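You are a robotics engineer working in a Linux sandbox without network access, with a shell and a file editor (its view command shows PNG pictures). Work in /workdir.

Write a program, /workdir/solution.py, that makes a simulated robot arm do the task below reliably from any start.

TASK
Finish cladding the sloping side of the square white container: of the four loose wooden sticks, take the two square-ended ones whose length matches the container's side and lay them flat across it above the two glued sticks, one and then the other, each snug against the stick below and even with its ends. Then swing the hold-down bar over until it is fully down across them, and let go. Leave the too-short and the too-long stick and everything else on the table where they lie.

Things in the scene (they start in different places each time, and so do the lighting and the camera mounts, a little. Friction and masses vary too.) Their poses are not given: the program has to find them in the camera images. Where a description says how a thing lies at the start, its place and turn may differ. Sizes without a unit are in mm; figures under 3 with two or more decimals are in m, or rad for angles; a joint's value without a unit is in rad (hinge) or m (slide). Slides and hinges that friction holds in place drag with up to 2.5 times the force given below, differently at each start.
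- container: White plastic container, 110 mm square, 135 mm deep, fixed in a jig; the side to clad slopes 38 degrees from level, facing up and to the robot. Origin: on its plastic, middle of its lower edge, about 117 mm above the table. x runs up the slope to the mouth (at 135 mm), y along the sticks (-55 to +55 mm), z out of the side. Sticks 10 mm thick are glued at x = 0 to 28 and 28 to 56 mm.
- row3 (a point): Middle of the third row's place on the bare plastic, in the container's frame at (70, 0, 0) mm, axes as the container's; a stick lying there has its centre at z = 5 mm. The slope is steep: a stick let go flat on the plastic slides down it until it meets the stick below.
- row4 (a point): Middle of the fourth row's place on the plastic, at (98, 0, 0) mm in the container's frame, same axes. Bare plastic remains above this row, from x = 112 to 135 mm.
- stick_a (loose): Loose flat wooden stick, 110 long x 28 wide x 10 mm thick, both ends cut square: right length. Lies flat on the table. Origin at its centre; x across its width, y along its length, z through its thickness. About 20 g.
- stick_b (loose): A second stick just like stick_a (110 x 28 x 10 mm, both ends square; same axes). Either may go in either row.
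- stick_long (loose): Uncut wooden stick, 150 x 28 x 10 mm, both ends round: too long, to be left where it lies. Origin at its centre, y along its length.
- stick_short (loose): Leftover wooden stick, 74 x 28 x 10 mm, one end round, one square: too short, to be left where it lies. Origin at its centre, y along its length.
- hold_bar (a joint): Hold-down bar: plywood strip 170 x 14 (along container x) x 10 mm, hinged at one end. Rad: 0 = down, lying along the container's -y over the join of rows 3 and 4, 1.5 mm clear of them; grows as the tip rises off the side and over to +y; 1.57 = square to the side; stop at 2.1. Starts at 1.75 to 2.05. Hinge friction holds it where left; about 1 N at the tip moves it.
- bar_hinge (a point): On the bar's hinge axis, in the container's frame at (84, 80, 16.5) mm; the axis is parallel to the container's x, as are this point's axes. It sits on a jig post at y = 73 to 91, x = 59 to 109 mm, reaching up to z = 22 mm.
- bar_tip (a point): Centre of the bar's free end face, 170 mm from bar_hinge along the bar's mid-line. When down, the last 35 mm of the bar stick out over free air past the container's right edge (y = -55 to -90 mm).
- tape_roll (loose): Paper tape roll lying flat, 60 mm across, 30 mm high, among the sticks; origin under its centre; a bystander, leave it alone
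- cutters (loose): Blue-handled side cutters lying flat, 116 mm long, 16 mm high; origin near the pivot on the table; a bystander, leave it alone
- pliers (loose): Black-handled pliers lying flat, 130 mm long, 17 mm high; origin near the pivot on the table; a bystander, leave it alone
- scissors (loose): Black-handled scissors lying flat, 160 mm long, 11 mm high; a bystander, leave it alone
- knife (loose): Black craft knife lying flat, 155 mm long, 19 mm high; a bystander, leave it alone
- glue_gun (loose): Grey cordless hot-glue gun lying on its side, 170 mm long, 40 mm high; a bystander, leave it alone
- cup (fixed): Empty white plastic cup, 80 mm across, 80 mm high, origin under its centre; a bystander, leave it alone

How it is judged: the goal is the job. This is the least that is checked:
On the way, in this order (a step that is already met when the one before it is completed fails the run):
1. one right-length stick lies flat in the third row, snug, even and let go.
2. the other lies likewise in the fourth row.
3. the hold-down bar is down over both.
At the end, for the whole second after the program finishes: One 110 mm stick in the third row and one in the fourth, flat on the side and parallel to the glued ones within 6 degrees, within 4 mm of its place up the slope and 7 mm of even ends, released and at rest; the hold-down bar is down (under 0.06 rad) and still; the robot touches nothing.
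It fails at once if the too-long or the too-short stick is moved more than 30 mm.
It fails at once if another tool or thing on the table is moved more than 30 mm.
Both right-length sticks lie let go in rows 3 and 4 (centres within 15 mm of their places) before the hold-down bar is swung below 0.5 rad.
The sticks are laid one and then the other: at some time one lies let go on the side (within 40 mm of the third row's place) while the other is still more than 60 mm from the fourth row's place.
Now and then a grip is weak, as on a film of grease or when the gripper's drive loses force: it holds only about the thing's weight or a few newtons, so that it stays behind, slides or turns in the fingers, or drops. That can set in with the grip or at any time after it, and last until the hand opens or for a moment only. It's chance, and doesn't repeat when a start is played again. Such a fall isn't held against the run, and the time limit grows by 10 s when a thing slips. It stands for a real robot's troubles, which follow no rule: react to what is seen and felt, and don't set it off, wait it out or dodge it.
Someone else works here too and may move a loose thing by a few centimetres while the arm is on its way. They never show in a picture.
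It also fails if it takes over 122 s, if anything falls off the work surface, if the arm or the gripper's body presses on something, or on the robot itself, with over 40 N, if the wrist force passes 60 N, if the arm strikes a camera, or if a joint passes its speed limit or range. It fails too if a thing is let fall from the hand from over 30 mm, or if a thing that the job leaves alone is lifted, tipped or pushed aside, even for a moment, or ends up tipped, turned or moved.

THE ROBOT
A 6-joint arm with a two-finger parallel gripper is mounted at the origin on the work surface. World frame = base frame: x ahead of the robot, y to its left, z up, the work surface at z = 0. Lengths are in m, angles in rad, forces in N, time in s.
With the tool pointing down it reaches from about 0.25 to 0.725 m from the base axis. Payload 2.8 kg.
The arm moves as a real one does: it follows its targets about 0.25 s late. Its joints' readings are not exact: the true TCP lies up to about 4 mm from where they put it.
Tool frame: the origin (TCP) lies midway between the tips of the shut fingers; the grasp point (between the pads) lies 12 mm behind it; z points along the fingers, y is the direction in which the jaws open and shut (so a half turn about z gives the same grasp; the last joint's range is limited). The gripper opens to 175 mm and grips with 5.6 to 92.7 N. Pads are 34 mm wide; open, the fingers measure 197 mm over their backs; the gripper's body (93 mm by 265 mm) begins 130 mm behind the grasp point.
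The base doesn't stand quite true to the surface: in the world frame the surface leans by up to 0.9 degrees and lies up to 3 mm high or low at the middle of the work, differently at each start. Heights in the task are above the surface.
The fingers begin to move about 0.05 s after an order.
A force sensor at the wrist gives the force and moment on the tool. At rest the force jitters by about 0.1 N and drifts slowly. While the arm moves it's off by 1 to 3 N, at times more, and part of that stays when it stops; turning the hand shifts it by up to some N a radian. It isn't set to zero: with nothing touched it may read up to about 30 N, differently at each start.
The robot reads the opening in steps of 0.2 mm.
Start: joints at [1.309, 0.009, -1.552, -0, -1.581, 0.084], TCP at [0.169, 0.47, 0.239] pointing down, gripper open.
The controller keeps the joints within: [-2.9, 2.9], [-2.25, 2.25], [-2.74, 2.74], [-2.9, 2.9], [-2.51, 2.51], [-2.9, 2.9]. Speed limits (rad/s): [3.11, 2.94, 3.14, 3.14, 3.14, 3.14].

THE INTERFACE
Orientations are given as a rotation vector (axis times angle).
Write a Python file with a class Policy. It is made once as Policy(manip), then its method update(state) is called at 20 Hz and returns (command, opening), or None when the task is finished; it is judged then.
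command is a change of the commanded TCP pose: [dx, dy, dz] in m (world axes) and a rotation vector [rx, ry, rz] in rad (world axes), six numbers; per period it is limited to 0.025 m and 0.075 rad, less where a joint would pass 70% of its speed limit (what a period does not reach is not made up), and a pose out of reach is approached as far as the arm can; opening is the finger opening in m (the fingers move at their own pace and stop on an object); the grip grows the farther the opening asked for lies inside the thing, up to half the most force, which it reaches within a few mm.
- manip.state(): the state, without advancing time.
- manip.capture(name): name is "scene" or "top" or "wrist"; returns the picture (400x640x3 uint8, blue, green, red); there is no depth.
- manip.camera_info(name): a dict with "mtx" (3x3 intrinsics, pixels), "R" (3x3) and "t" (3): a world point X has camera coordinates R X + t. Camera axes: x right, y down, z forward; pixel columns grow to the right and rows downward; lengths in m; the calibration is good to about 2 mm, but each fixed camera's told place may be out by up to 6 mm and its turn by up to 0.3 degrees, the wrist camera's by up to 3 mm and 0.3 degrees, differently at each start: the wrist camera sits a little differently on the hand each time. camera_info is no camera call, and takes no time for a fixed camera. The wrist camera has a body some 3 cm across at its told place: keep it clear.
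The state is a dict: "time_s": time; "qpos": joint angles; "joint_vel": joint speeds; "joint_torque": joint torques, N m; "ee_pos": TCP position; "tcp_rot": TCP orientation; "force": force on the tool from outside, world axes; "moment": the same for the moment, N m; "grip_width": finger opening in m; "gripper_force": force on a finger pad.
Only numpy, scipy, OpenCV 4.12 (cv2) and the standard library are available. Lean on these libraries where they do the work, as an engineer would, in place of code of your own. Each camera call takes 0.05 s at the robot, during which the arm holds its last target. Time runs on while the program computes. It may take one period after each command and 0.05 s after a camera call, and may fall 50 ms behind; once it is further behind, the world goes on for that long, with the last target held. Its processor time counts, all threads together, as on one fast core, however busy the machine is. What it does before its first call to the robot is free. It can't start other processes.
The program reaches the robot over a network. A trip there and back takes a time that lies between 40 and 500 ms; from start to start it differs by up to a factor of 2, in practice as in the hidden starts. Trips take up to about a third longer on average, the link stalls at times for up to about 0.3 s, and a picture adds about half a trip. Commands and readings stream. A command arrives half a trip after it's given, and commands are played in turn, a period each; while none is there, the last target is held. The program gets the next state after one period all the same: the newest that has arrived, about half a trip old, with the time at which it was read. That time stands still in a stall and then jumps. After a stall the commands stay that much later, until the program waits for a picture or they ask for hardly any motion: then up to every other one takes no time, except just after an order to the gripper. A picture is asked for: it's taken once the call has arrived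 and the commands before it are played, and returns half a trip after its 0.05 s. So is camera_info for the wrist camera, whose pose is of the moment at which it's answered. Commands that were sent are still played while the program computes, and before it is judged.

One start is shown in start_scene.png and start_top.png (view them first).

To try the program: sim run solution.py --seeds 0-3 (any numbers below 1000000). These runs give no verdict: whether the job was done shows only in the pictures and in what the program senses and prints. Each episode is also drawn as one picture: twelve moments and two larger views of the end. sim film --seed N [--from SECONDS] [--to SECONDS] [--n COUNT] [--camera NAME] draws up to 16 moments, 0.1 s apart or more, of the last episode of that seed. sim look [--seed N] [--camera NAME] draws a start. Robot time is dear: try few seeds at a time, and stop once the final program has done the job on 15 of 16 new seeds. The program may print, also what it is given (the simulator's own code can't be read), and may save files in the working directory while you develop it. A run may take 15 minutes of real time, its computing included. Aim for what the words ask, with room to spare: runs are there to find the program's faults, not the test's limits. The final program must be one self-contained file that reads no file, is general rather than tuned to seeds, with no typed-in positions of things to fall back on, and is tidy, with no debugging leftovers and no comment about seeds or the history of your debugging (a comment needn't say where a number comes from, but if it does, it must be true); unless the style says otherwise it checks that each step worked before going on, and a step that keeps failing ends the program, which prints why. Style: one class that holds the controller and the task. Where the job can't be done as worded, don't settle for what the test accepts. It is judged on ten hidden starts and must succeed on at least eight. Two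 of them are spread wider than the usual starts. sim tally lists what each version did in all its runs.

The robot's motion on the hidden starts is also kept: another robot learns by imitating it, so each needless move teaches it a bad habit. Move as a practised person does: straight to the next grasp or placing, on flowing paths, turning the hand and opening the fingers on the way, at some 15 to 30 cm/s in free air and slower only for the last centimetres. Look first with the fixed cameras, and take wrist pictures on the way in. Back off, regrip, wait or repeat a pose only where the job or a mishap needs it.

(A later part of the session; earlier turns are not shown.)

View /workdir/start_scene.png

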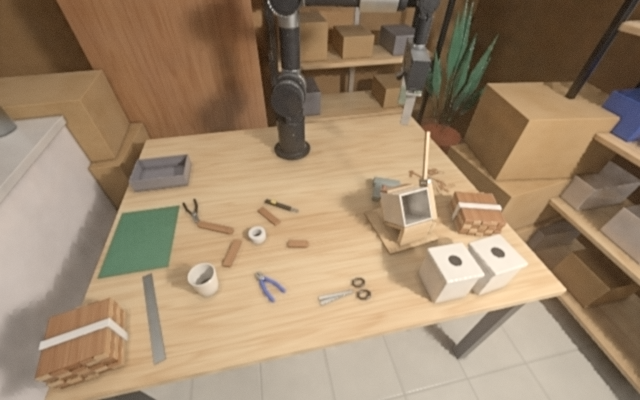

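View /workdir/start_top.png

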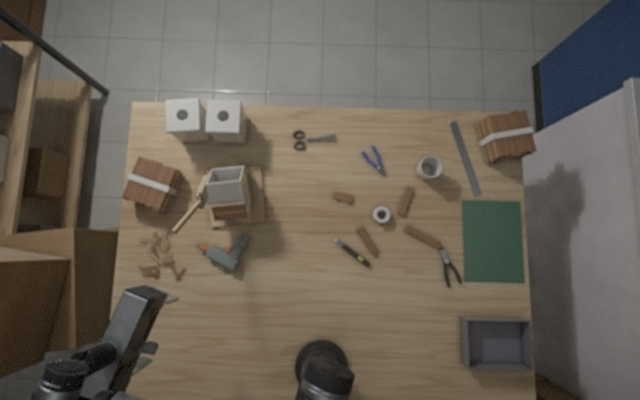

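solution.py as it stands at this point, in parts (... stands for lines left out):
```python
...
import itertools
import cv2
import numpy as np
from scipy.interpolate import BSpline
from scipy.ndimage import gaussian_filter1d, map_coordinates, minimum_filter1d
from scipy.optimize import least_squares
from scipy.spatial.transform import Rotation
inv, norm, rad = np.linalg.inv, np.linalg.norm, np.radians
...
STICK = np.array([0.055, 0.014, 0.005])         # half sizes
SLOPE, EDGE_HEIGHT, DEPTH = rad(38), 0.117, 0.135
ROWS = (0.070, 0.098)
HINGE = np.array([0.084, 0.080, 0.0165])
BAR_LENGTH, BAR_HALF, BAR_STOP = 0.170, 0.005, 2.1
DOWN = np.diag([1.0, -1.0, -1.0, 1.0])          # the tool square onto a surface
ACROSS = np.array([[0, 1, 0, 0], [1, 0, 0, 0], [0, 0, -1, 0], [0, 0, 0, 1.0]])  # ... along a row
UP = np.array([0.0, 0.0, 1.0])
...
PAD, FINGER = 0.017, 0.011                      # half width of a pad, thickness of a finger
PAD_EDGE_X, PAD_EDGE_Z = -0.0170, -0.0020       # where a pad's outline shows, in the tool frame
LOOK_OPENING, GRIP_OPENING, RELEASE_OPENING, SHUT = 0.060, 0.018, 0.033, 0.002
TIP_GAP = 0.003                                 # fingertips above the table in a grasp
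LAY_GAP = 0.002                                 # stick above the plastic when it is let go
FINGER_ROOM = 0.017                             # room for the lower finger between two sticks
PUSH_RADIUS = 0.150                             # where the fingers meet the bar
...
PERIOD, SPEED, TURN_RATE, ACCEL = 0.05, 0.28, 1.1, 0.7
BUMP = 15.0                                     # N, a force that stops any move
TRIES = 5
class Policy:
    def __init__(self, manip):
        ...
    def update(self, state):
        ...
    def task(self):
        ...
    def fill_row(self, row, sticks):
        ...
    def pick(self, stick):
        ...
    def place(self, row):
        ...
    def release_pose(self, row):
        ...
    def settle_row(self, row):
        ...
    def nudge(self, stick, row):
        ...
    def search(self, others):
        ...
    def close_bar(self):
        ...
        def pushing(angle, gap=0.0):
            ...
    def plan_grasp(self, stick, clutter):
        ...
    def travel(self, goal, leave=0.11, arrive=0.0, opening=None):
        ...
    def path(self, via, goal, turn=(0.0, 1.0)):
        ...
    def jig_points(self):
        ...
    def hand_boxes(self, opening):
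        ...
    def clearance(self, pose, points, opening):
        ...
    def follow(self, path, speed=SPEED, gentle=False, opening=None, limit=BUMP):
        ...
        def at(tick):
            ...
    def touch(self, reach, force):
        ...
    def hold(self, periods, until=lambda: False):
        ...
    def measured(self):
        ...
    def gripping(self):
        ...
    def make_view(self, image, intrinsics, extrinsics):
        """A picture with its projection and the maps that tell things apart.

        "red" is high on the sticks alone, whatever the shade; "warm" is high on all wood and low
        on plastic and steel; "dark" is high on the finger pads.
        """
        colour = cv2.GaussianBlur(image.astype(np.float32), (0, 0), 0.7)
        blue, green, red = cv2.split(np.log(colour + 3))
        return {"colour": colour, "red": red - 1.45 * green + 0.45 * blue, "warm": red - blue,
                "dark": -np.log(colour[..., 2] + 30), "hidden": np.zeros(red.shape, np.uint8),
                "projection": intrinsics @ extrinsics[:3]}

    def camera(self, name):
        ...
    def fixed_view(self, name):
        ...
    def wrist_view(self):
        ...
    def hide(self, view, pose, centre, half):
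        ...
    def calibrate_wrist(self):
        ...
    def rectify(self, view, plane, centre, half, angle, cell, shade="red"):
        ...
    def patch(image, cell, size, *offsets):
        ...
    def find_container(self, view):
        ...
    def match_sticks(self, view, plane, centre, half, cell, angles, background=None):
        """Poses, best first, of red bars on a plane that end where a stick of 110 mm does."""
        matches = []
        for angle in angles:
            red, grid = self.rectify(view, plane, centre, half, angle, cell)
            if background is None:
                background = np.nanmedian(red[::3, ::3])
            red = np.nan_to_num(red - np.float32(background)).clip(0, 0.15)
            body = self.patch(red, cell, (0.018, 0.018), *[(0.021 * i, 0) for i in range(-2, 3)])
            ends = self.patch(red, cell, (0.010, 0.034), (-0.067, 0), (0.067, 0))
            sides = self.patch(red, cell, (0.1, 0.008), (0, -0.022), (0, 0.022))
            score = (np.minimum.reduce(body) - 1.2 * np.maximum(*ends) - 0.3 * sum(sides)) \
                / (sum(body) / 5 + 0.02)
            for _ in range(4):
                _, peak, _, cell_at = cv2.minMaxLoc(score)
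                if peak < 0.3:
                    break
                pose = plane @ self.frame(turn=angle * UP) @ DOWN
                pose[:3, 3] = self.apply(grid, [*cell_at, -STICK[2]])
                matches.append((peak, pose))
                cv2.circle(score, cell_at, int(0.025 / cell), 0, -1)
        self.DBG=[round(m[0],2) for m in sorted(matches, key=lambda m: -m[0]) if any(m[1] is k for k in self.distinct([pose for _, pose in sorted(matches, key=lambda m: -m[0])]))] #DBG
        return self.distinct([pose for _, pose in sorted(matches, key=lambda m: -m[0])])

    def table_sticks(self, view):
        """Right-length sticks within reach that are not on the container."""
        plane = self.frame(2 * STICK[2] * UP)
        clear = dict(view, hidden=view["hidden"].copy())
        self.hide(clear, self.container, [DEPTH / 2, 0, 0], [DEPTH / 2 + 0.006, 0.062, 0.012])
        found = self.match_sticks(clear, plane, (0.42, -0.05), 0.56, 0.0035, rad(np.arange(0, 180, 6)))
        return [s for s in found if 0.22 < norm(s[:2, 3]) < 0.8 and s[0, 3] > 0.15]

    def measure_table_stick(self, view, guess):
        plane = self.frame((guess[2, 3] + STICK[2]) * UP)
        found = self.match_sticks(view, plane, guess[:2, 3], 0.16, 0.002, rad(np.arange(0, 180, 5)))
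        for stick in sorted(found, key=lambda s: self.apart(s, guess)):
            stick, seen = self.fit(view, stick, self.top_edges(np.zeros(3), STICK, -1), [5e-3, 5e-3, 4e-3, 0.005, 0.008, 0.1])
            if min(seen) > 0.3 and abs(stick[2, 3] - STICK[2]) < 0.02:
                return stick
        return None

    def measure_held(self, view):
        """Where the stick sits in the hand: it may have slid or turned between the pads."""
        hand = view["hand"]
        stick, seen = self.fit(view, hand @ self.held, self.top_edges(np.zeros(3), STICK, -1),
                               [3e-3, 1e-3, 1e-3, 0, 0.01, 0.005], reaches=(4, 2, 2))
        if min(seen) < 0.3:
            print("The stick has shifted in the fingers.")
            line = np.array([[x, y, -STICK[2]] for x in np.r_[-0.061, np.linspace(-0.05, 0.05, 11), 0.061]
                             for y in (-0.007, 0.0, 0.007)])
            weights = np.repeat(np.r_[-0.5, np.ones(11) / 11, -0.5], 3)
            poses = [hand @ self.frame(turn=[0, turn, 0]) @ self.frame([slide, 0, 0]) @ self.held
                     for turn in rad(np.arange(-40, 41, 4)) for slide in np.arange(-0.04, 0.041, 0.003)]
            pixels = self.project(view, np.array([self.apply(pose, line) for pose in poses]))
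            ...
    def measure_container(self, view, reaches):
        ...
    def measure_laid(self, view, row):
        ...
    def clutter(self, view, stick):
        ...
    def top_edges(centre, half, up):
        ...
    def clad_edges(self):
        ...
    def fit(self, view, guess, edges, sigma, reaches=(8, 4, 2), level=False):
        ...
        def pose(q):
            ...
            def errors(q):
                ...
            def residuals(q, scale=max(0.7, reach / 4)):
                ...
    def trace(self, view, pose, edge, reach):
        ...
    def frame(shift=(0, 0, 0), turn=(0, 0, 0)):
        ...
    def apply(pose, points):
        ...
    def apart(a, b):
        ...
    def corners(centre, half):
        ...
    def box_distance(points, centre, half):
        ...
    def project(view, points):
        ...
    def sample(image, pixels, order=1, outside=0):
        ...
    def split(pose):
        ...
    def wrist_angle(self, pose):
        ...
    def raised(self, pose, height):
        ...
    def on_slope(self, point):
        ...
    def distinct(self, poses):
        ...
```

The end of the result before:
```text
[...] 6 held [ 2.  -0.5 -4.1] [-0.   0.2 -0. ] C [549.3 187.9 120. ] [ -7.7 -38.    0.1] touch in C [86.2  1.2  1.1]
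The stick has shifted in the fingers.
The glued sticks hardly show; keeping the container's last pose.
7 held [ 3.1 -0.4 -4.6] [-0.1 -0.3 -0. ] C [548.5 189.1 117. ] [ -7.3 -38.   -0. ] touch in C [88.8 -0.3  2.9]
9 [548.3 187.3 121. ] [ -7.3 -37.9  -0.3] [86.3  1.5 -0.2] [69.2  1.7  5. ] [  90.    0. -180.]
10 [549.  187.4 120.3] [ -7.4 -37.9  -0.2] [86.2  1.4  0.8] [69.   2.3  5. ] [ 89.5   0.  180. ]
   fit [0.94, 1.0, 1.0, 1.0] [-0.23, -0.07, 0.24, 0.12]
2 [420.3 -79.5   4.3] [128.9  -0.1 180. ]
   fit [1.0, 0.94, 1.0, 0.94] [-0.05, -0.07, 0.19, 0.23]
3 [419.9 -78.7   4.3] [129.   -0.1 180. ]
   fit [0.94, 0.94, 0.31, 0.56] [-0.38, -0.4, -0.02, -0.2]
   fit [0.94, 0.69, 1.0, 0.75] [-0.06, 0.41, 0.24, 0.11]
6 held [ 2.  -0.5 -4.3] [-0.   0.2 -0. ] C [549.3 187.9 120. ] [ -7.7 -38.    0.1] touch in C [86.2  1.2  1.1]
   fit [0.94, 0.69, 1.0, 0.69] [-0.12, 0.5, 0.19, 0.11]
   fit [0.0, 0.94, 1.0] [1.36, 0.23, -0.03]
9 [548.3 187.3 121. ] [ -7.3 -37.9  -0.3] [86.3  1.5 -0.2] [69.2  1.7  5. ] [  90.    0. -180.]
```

```bash
cd /workdir; cat > ed.py <<'E'
class Ed:
    def __init__(s,f='solution.py'): s.f=f; s.s=open(f).read()
    def rep(s,a,b):
        assert s.s.count(a)==1,(s.s.count(a),a)
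        s.s=s.s.replace(a,b)
    def between(s,a,b,new):
        i=s.s.index(a); j=s.s.index(b,i); s.s=s.s[:i]+new+s.s[j:]
    def save(s): open(s.f,'w').write(s.s)
E
python3 - <<'E'
from ed import Ed
e=Ed()
e.rep('''        return {"colour": colour, "red": red - 1.45 * green + 0.45 * blue, "warm": red - blue,
''','''        redness = red - green - 0.45 * np.maximum(green - blue, 0.15)
        return {"colour": colour, "red": redness, "warm": red - blue,
''')
e.rep("if peak < 0.3:","if peak < 0.15:")
e.between("        self.DBG=","        return self.distinct([pose","")
e.between("    def table_sticks","    def measure_table_stick",'''    def table_sticks(self, view):
        """Right-length sticks on the table, within reach and not beyond the container."""
        plane = self.frame(2 * STICK[2] * UP)
        clear = dict(view, hidden=view["hidden"].copy())
        self.hide(clear, self.container, [DEPTH / 2, 0, 0], [DEPTH / 2 + 0.006, 0.062, 0.012])
        sticks = []
        for stick in self.match_sticks(clear, plane, (0.45, -0.1), 0.48, 0.003, rad(np.arange(0, 180, 6))):
            if 0.22 < norm(stick[:2, 3]) < 0.8 and stick[1, 3] < self.container[1, 3] + 0.15:
                (low, high), (left, right) = (self.extent(view, stick, axis) for axis in (0, 1))
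                print('DBG',stick[:2,3].round(2),round(1e3*(high-low)),round(1e3*(right-left))) #DBG
                if abs(high - low - 2 * STICK[0]) < 0.015 and right - left > 0.02:
                    sticks.append(stick @ self.frame([(low + high) / 2, 0, 0]))
        return sticks

    def extent(self, view, stick, axis):
        """Where the redness falls to half, either way from a stick's middle along one of its axes."""
        places, band = np.arange(-0.12, 0.1201, 0.001), np.linspace(-0.006, 0.006, 5)
        points = places[:, None, None] * np.eye(3)[axis] + band[:, None] * np.eye(3)[1 - axis]
        red = self.sample(view["red"], self.project(view, self.apply(stick, points - STICK * UP)))
        red, inside = red.mean(axis=1), abs(places) < 0.6 * STICK[axis]
        half = (np.median(red[inside]) + np.median(red[abs(places) > 0.08])) / 2
        outside = places[(red < half) & ~inside]
        return outside[outside < 0].max(initial=-0.12), outside[outside > 0].min(initial=0.12)

''')
e.save()
s=open('off.py').read().replace("P.DBG,","");open('off.py','w').write(s)
E
python3 off.py
```

```text
DBG [ 0.5 -0. ] 107 31
DBG [ 0.5 -0.4] 109 29
DBG [0.5 0.4] 92 29
DBG [0.6 0.4] 142 18
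DBG [ 0.6 -0.3] 111 35
DBG [ 0.5 -0.4] 109 32
DBG [ 0.5 -0. ] 110 30
0 [-1.2 -2.5 -0.4] [551.8 293.8 117. ] [ 10.8 -38.    0. ] [(array([493.6, -32.2]), 162), (array([ 522.5, -363.6]), 120)] 3 [22.8 61.8 79.4]
DBG [ 0.6 -0.1] 106 29
DBG [ 0.5 -0.1] 108 31
DBG [-0.  -0.5] 103 19
DBG [ 0.6 -0.1] 111 30
DBG [ 0.5 -0.1] 114 30
DBG [0.3 0.2] 151 90
1 [-1.8  0.1 -0.7] [481.3 100.7 117. ] [ -0.2 -38.    0. ] [(array([ 643.1, -144.1]), 42), (array([541.3, -82.5]), 174)] 2 [18.5 61.5 84.3]
DBG [ 0.7 -0.3] 109 32
DBG [ 0.5 -0.3] 111 33
DBG [0.5 0.4] 113 40
DBG [0.4 0.3] 103 108
DBG [ 0.7 -0.1] 141 31
DBG [ 0.8 -0.1] 121 24
DBG [ 0.7 -0.3] 111 35
DBG [ 0.6 -0.3] 109 35
2 [-2.3  0.2  0.3] [482.6 243.3 117. ] [-11.1 -38.    0. ] [(array([ 646.4, -313.3]), 36), (array([ 544.3, -330.8]), 66), (array([448.6, 367.4]), 6), (array([417.1, 298.7]), 162), (array([792. , -78.5]), 90)] 2 [19.9 60.2 87.6]
DBG [ 0.6 -0.4] 111 32
DBG [ 0.6 -0.1] 108 35
DBG [ 0.1 -0.5] 102 139
DBG [ 0.6 -0.4] 111 38
DBG [ 0.6 -0.1] 109 35
DBG [-0.  -0.5] 83 27
DBG [ 0.3 -0.5] 76 189
DBG [ 0.4 -0.1] 92 18
DBG [ 0.7 -0.2] 94 18
DBG [0.7 0.1] 103 114
DBG [ 0.1 -0.5] 125 71
3 [ 0.6 -0.3  2.3] [568.6 117.8 117. ] [-12.7 -38.   -0. ] [(array([ 563.7, -419.8]), 126), (array([ 577.1, -133.7]), 138), (array([  46.2, -486.3]), 6)] 3 [16.8 59.2 85.6]
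DBG [ 0.5 -0.3] 109 29
DBG [ 0.6 -0. ] 112 30
DBG [-0.1 -0.3] 149 134
DBG [0.3 0.3] 100 41
DBG [ 0.4 -0.1] 142 29
DBG [-0.1 -0.3] 167 165
DBG [ 0.5 -0.4] 107 33
DBG [ 0.6 -0. ] 111 36
4 [2.  0.4 1.2] [454.4 179.2 117. ] [ -8.6 -38.    0. ] [(array([ 531.2, -356.4]), 96), (array([563.3, -19. ]), 48), (array([333.4, 311.9]), 120)] 2 [18.  58.3 82.3]
DBG [ 0.4 -0.1] 110 33
DBG [ 0.4 -0.3] 109 34
DBG [ 0.6 -0.3] 72 31
DBG [-0.1 -0.3] 170 109
DBG [ 0.5 -0.5] 77 54
DBG [ 0.4 -0.1] 111 32
DBG [ 0.4 -0.3] 110 32
DBG [ 0.2 -0.5] 179 71
DBG [0.7 0.1] 108 58
5 [ 0.  -0.5 -1.2] [530.3  96.4 117. ] [  1.9 -38.    0. ] [(array([425.2, -91.7]), 168), (array([ 374.5, -262. ]), 0)] 3 [15.4 54.9 84.8]
DBG [ 0.6 -0.1] 110 34
DBG [ 0.5 -0.4] 112 35
DBG [ 0.4 -0.5] 111 18
DBG [ 0.8 -0.1] 112 31
DBG [0.4 0.4] 100 18
DBG [ 0.5 -0.4] 110 43
DBG [ 0.6 -0.1] 114 33
DBG [0.5 0.4] 95 26
6 [-0.4  0.3 -2.2] [473.1 237.3 117. ] [ -3.3 -38.   -0. ] [(array([ 598.3, -138.7]), 162), (array([ 510.8, -423. ]), 108), (array([788.8, -78.1]), 102)] 3 [17.4 59.1 75.9]
DBG [ 0.5 -0. ] 108 29
DBG [ 0.6 -0.3] 112 33
DBG [-0.1  0.3] 146 33
DBG [ 0.1 -0.5] 99 143
DBG [ 0.6 -0.3] 115 32
DBG [ 0.5 -0. ] 114 30
DBG [-0.  -0.5] 71 29
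DBG [ 0.1 -0.5] 122 82
DBG [ 0.8 -0.2] 76 18
7 [ 0.1  1.  -0.6] [522.7 223.4 117. ] [  5.9 -38.   -0. ] [(array([521.9, -38.2]), 174), (array([ 612.3, -276. ]), 6), (array([ 136.5, -481. ]), 0)] 3 [17.2 57.7 90.5]
DBG [ 0.5 -0.1] 110 33
DBG [ 0.6 -0.4] 111 34
DBG [ 0.  -0.4] 115 29
DBG [ 0.4 -0.5] 108 189
DBG [-0.   0.3] 73 108
DBG [ 0.6 -0.4] 95 31
DBG [ 0.5 -0.1] 113 37
8 [-1.1 -1.4 -0.8] [523.9 233.3 117. ] [ -6.4 -38.    0. ] [(array([461. , -93.8]), 138), (array([ 611.7, -363.1]), 12), (array([  20.8, -436.2]), 96), (array([ 362.4, -461.5]), 42)] 2 [19.  60.9 89.8]
DBG [ 0.4 -0.4] 113 30
DBG [ 0.4 -0.1] 111 28
DBG [0.6 0.3] 82 103
DBG [ 0.2 -0.4] 124 21
DBG [ 0.3 -0.5] 172 178
DBG [0.7 0.1] 67 181
DBG [ 0.4 -0.3] 112 35
DBG [ 0.4 -0.1] 114 35
DBG [-0.2 -0.1] 67 164
9 [-0.3 -1.  -0.8] [548.5 189.1 117. ] [ -7.3 -38.   -0. ] [(array([ 424.8, -356.2]), 126), (array([420. , -79.1]), 126), (array([ 246.9, -396.4]), 84)] 2 [17.6 62.4 99.5]
DBG [ 0.6 -0.3] 110 28
DBG [ 0.6 -0.2] 111 34
DBG [0.6 0.3] 116 104
DBG [ 0.  -0.4] 115 18
DBG [ 0.4 -0.1] 140 30
DBG [ 0.6 -0.2] 111 37
DBG [ 0.6 -0.3] 114 28
10 [-2.4  1.   0.9] [459.8 152.1 117. ] [-14.2 -38.    0. ] [(array([ 578. , -326.3]), 150), (array([ 628.3, -211.9]), 108), (array([620.7, 299.2]), 78)] 2 [17.1 70.3 94.6]
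DBG [ 0.4 -0.3] 112 33
DBG [ 0.6 -0.1] 111 18
DBG [0.6 0.3] 138 120
DBG [0.4 0.3] 102 18
DBG [0.5 0.3] 92 95
DBG [ 0.5 -0.5] 103 154
DBG [ 0.4 -0.3] 112 38
DBG [-0.  -0.5] 74 18
DBG [ 0.6 -0.1] 116 18
DBG [0.5 0.2] 104 18
DBG [ 0.2 -0.5] 85 80
11 [-1.7 -2.5  1.4] [404.5 198.3 117. ] [-10. -38.  -0.] [(array([ 403.3, -282.8]), 114), (array([ 542.5, -475. ]), 0)] 1 [18.2 60.4 99.1]
[-0.7 -0.4 -0.1] [1.2 1.2 1.2]
DBG [ 0.4 -0.4] 113 30
DBG [ 0.4 -0.1] 111 28
DBG [0.6 0.3] 82 103
DBG [ 0.2 -0.4] 124 21
DBG [ 0.3 -0.5] 172 178
DBG [0.7 0.1] 67 181
[420.  -79.1   5. ] [126.   0. 180.] [548.5 189.1 117. ] [ -7.3 -38.   -0. ]
2 [420.3 -79.5   4.1] [128.9  -0.1 180. ] 505
3 [419.9 -78.7   4.3] [129.   -0.1 180. ] 522
4 [421.1 -77.9   4.3] [130.6  -0.  180. ] 508
5 held [ 2.5 -0.4 -4.7] [-0.  0. -0.] C [549.5 188.1 120. ] [ -7.5 -37.9  -0.1] touch in C [86.   0.7  1.3]
6 held [ 2.  -0.5 -4.2] [-0.   0.2 -0. ] C [549.3 188.  120. ] [ -7.7 -38.    0.1] touch in C [86.2  1.1  1.1]
The stick has shifted in the fingers.
The glued sticks hardly show; keeping the container's last pose.
7 held [ 2.9 -0.4 -3.8] [-0.1 -0.9  0. ] C [548.5 189.1 117. ] [ -7.3 -38.   -0. ] touch in C [88.8 -0.3  2.9]
9 [548.3 187.4 120.9] [ -7.3 -37.9  -0.3] [86.3  1.3 -0.1] [69.2  1.6  5. ] [ 89.9   0.  180. ]
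10 [549.  187.5 120.3] [ -7.4 -37.9  -0.2] [86.2  1.3  0.8] [69.   2.2  5. ] [ 89.4   0.  180. ]
```

```bash
cd /workdir; python3 - <<'E'
from ed import Ed
e=Ed()
e.rep("np.maximum(green - blue, 0.15)","np.maximum(green - blue, 0.05)")
e.between("                (low, high), (left","        return sticks",'''                table = np.nanmedian(self.rectify(clear, plane, stick[:2, 3], 0.08, 0, 0.004)[0])
                (low, high), (left, right) = (self.extent(view, stick, axis, table) for axis in (0, 1))
                print('DBG',stick[:2,3].round(2).tolist(),round(1e3*(high-low)),round(1e3*(right-left)),round(self.DBG,3)) #DBG
                if abs(high - low - 2 * STICK[0]) < 0.013 and 0.022 < right - left < 0.07:
                    sticks.append(stick @ self.frame([(low + high) / 2, 0, 0]))
''')
e.rep("stick, axis):","stick, axis, table):")
e.between("        red, inside =","        return outside","""        red, inside = red.mean(axis=1) - table, abs(places) < 0.6 * STICK[axis]
        self.DBG=np.median(red[inside]) #DBG
        outside = places[red < max(0.55 * np.median(red[inside]), 0.03)]
""")
e.save()
E
python3 off.py | cut -c1-200
```

```text
DBG [0.49, -0.03] 105 29 0.174
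DBG [0.52, -0.36] 107 31 0.167
DBG [0.48, 0.42] 1 1 0.014
DBG [0.75, -0.21] 1 1 0.025
DBG [0.75, -0.24] 1 1 0.008
DBG [0.13, -0.49] 1 1 0.011
DBG [0.49, 0.37] 1 1 0.012
DBG [0.55, 0.41] 1 1 0.001
DBG [0.62, -0.28] 107 33 0.179
DBG [0.54, -0.37] 106 35 0.159
DBG [0.51, -0.04] 107 28 0.174
DBG [0.76, -0.22] 1 1 0.015
DBG [0.15, -0.64] 1 1 0.004
0 [-1.2 -2.5 -0.4] [551.8 293.8 117. ] [ 10.8 -38.    0. ] [(array([493.6, -32.2]), 162), (array([ 522.5, -363.6]), 120)] 3 [23.1 65.4 89.1]
DBG [0.64, -0.14] 104 27 0.144
DBG [0.54, -0.08] 106 29 0.15
DBG [-0.04, -0.53] 1 1 0.003
DBG [0.74, -0.2] 1 1 -0.007
DBG [0.63, -0.15] 108 30 0.113
DBG [0.53, -0.08] 110 28 0.102
DBG [0.71, -0.18] 1 1 0.015
DBG [0.73, -0.2] 1 1 0.012
DBG [0.33, 0.16] 1 1 0.018
DBG [0.61, 0.11] 1 1 0.027
1 [-1.8  0.1 -0.7] [481.3 100.7 117. ] [ -0.1 -38.    0. ] [(array([ 643.1, -144.1]), 42), (array([541.3, -82.5]), 174)] 2 [20.  61.7 81.8]
DBG [0.65, -0.31] 107 30 0.122
DBG [0.54, -0.33] 107 29 0.119
DBG [0.45, 0.37] 1 1 -0.0
DBG [0.77, -0.15] 1 1 0.013
DBG [0.39, -0.47] 1 1 0.013
DBG [0.66, -0.08] 139 29 0.125
DBG [0.41, 0.3] 1 1 0.004
DBG [0.65, -0.31] 109 29 0.122
DBG [0.55, -0.33] 105 32 0.116
DBG [0.77, -0.15] 1 1 0.015
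2 [-2.3  0.2  0.3] [482.6 243.3 117. ] [-11.1 -38.    0. ] [(array([ 646.4, -313.3]), 36), (array([ 544.3, -330.8]), 66)] 2 [20.  62.1 94.9]
DBG [0.56, -0.42] 108 30 0.137
DBG [0.58, -0.13] 108 32 0.143
DBG [0.13, -0.49] 1 1 0.019
DBG [0.71, -0.19] 1 1 0.013
DBG [0.69, -0.16] 1 1 0.015
DBG [0.74, -0.15] 1 1 0.023
DBG [0.57, -0.42] 109 35 0.116
DBG [0.58, -0.13] 109 32 0.115
DBG [0.74, -0.15] 1 1 0.021
DBG [0.34, -0.45] 66 24 0.052
DBG [0.71, -0.19] 1 6 0.018
DBG [0.39, -0.07] 1 1 0.013
DBG [0.12, -0.66] 1 1 0.002
DBG [0.7, -0.16] 1 1 0.013
3 [ 0.6 -0.3  2.3] [568.7 117.8 117. ] [-12.7 -38.    0. ] [(array([ 564. , -420.2]), 126), (array([ 577.1, -133.7]), 138)] 2 [19.1 64.4 90.5]
DBG [0.53, -0.35] 106 27 0.103
DBG [0.56, -0.02] 109 28 0.072
DBG [-0.07, -0.31] 1 1 0.003
DBG [0.77, -0.03] 1 1 0.013
DBG [0.33, 0.32] 1 1 0.008
DBG [0.43, -0.12] 138 28 0.116
DBG [-0.07, -0.35] 1 1 -0.001
DBG [-0.04, -0.53] 1 1 -0.001
DBG [0.54, -0.36] 105 32 0.106
DBG [0.57, -0.02] 110 34 0.069
DBG [0.78, -0.02] 1 1 0.011
DBG [0.4, -0.45] 1 1 0.021
DBG [-0.07, 0.27] 1 1 0.01
4 [2.  0.4 1.2] [454.4 179.2 117. ] [ -8.6 -38.    0. ] [(array([ 531.2, -355.9]), 96), (array([563.6, -18.6]), 48)] 2 [19.3 60.2 92.2]
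DBG [0.43, -0.09] 106 31 0.094
DBG [0.38, -0.26] 107 30 0.093
DBG [0.73, -0.19] 1 1 0.007
DBG [0.64, -0.35] 70 27 0.111
DBG [-0.07, -0.3] 1 1 0.009
DBG [0.7, -0.16] 1 1 -0.001
DBG [0.44, -0.09] 106 30 0.101
DBG [0.39, -0.26] 109 29 0.095
DBG [0.02, -0.52] 1 1 0.014
DBG [0.73, -0.19] 1 1 0.008
DBG [0.19, -0.54] 1 1 0.01
DBG [0.68, 0.12] 92 36 0.039
DBG [0.73, -0.15] 1 1 0.018
5 [ 0.  -0.5 -1.2] [530.3  96.4 117. ] [  1.9 -38.    0. ] [(array([425.2, -91.7]), 168), (array([ 374.5, -262. ]), 0)] 2 [17.2 58.2 87.8]
DBG [0.6, -0.14] 110 31 0.074
DBG [0.51, -0.42] 111 31 0.062
DBG [0.76, -0.23] 1 1 0.013
DBG [0.44, 0.36] 1 1 0.002
DBG [0.52, -0.42] 108 37 0.07
DBG [0.6, -0.14] 113 31 0.079
DBG [0.77, -0.2] 1 1 0.014
DBG [0.53, 0.37] 1 1 0.021
DBG [0.47, 0.32] 1 1 0.011
DBG [0.48, 0.39] 1 1 0.025
6 [-0.4  0.3 -2.2] [473.1 237.3 117. ] [ -3.3 -38.    0. ] [(array([ 598.3, -138.7]), 162), (array([ 510.6, -422.5]), 108)] 2 [20.1 62.8 91.5]
DBG [0.52, -0.04] 104 29 0.122
DBG [0.61, -0.28] 108 30 0.12
DBG [0.78, -0.17] 1 1 0.019
DBG [0.14, -0.5] 1 1 0.013
DBG [0.76, -0.15] 1 1 0.021
DBG [-0.07, 0.27] 1 1 0.009
DBG [0.18, -0.54] 1 1 0.017
DBG [0.46, -0.3] 138 28 0.134
DBG [0.61, -0.28] 112 30 0.114
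DBG [0.52, -0.04] 109 29 0.114
DBG [0.77, -0.17] 1 1 0.014
DBG [0.77, -0.2] 1 1 0.017
DBG [0.14, -0.5] 1 1 0.008
7 [ 0.1  1.  -0.6] [522.7 223.4 117. ] [  5.9 -38.    0. ] [(array([521.9, -38.2]), 174), (array([ 612.3, -276. ]), 6)] 2 [17.7 65.6 92.2]
DBG [0.46, -0.09] 107 29 0.123
DBG [0.61, -0.36] 108 32 0.113
DBG [0.02, -0.44] 1 1 0.009
DBG [-0.02, 0.29] 1 1 0.009
DBG [0.61, -0.36] 86 30 0.103
DBG [0.47, -0.09] 110 31 0.097
DBG [0.78, -0.18] 1 1 0.019
8 [-1.1 -1.4 -0.8] [523.9 232.9 117. ] [ -5.6 -38.    0. ] [(array([460.6, -93.4]), 138), (array([ 611.3, -363.2]), 12)] 1 [19.5 63.5 85.5]
DBG [0.42, -0.36] 109 29 0.1
DBG [0.42, -0.08] 107 28 0.093
DBG [0.57, 0.34] 1 1 0.011
DBG [0.25, -0.4] 1 1 0.012
DBG [0.26, -0.52] 1 1 0.009
DBG [0.65, 0.09] 1 1 0.008
DBG [0.76, -0.14] 1 1 0.01
DBG [0.43, -0.35] 109 33 0.087
DBG [0.42, -0.08] 112 33 0.078
DBG [0.78, -0.17] 30 10 0.033
DBG [-0.19, -0.11] 1 1 -0.001
9 [-0.3 -1.  -0.8] [548.5 189.1 117. ] [ -7.3 -38.   -0. ] [(array([ 424.8, -356.2]), 126), (array([420. , -79.1]), 126)] 2 [16.8 57.7 91.3]
DBG [0.58, -0.33] 107 30 0.123
DBG [0.63, -0.21] 109 30 0.123
DBG [0.62, 0.29] 1 1 0.009
DBG [0.39, -0.06] 137 30 0.142
DBG [0.03, -0.44] 1 1 0.006
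DBG [0.64, -0.22] 109 33 0.12
DBG [0.59, -0.33] 111 32 0.12
DBG [-0.03, -0.52] 1 1 0.009
DBG [0.42, -0.46] 1 1 0.017
10 [-2.4  1.   0.9] [459.8 152.1 117. ] [-14.2 -38.    0. ] [(array([ 578.4, -326.6]), 150), (array([ 628.3, -211.9]), 108)] 2 [16.6 58.2 84.8]
DBG [0.4, -0.28] 110 30 0.12
DBG [0.55, -0.07] 107 33 0.098
DBG [0.59, 0.33] 1 1 0.005
DBG [0.75, -0.19] 1 3 0.02
DBG [0.44, 0.33] 1 1 0.007
DBG [0.54, -0.48] 1 1 0.018
DBG [0.53, 0.35] 1 1 0.005
DBG [0.41, -0.28] 108 35 0.102
DBG [0.56, -0.07] 111 35 0.084
DBG [0.02, -0.57] 1 1 0.009
DBG [0.53, 0.24] 1 1 0.01
DBG [0.34, 0.26] 1 1 0.004
DBG [0.18, -0.54] 1 1 0.015
DBG [0.14, -0.51] 1 1 0.014
11 [-1.7 -2.5  1.4] [404.5 198.3 117. ] [-10. -38.  -0.] [(array([ 403.3, -282.8]), 114), (array([554.9, -71.6]), 12)] 2 [18.5 57.3 84.8]
[-0.7 -0.4 -0.1] [1.2 1.2 1.2]
DBG [0.42, -0.36] 109 29 0.1
DBG [0.42, -0.08] 107 28 0.093
DBG [0.57, 0.34] 1 1 0.011
DBG [0.25, -0.4] 1 1 0.012
DBG [0.26, -0.52] 1 1 0.009
DBG [0.65, 0.09] 1 1 0.008
DBG [0.76, -0.14] 1 1 0.01
[420.  -79.1   5. ] [126.   0. 180.] [548.5 189.1 117. ] [ -7.3 -38.   -0. ]
2 [420.3 -79.5   4.1] [128.9  -0.1 180. ] 505
3 [419.9 -78.7   4.3] [129.   -0.1 180. ] 519
4 [421.1 -77.9   4.3] [130.6  -0.  180. ] 508
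5 held [ 2.4 -0.4 -4.6] [-0.   0.1 -0. ] C [549.5 188.  120. ] [ -7.5 -37.9  -0. ] touch in C [86.   0.8  1.3]
6 held [ 2.  -0.5 -4.1] [-0.   0.2 -0. ] C [549.3 187.9 120. ] [ -7.7 -38.    0.1] touch in C [86.2  1.2  1.1]
The stick has shifted in the fingers.
The glued sticks hardly show; keeping the container's last pose.
7 held [ 3.1 -0.4 -4.6] [-0.1 -0.2 -0. ] C [548.5 189.1 117. ] [ -7.3 -38.   -0. ] touch in C [88.8 -0.3  2.9]
9 [548.3 187.3 121. ] [ -7.3 -37.9  -0.3] [86.3  1.5 -0.2] [69.2  1.7  5. ] [ 90.   0. 180.]
10 [549.  187.4 120.3] [ -7.4 -37.9  -0.2] [86.2  1.4  0.8] [69.   2.3  5. ] [ 89.5   0.  180. ]
```

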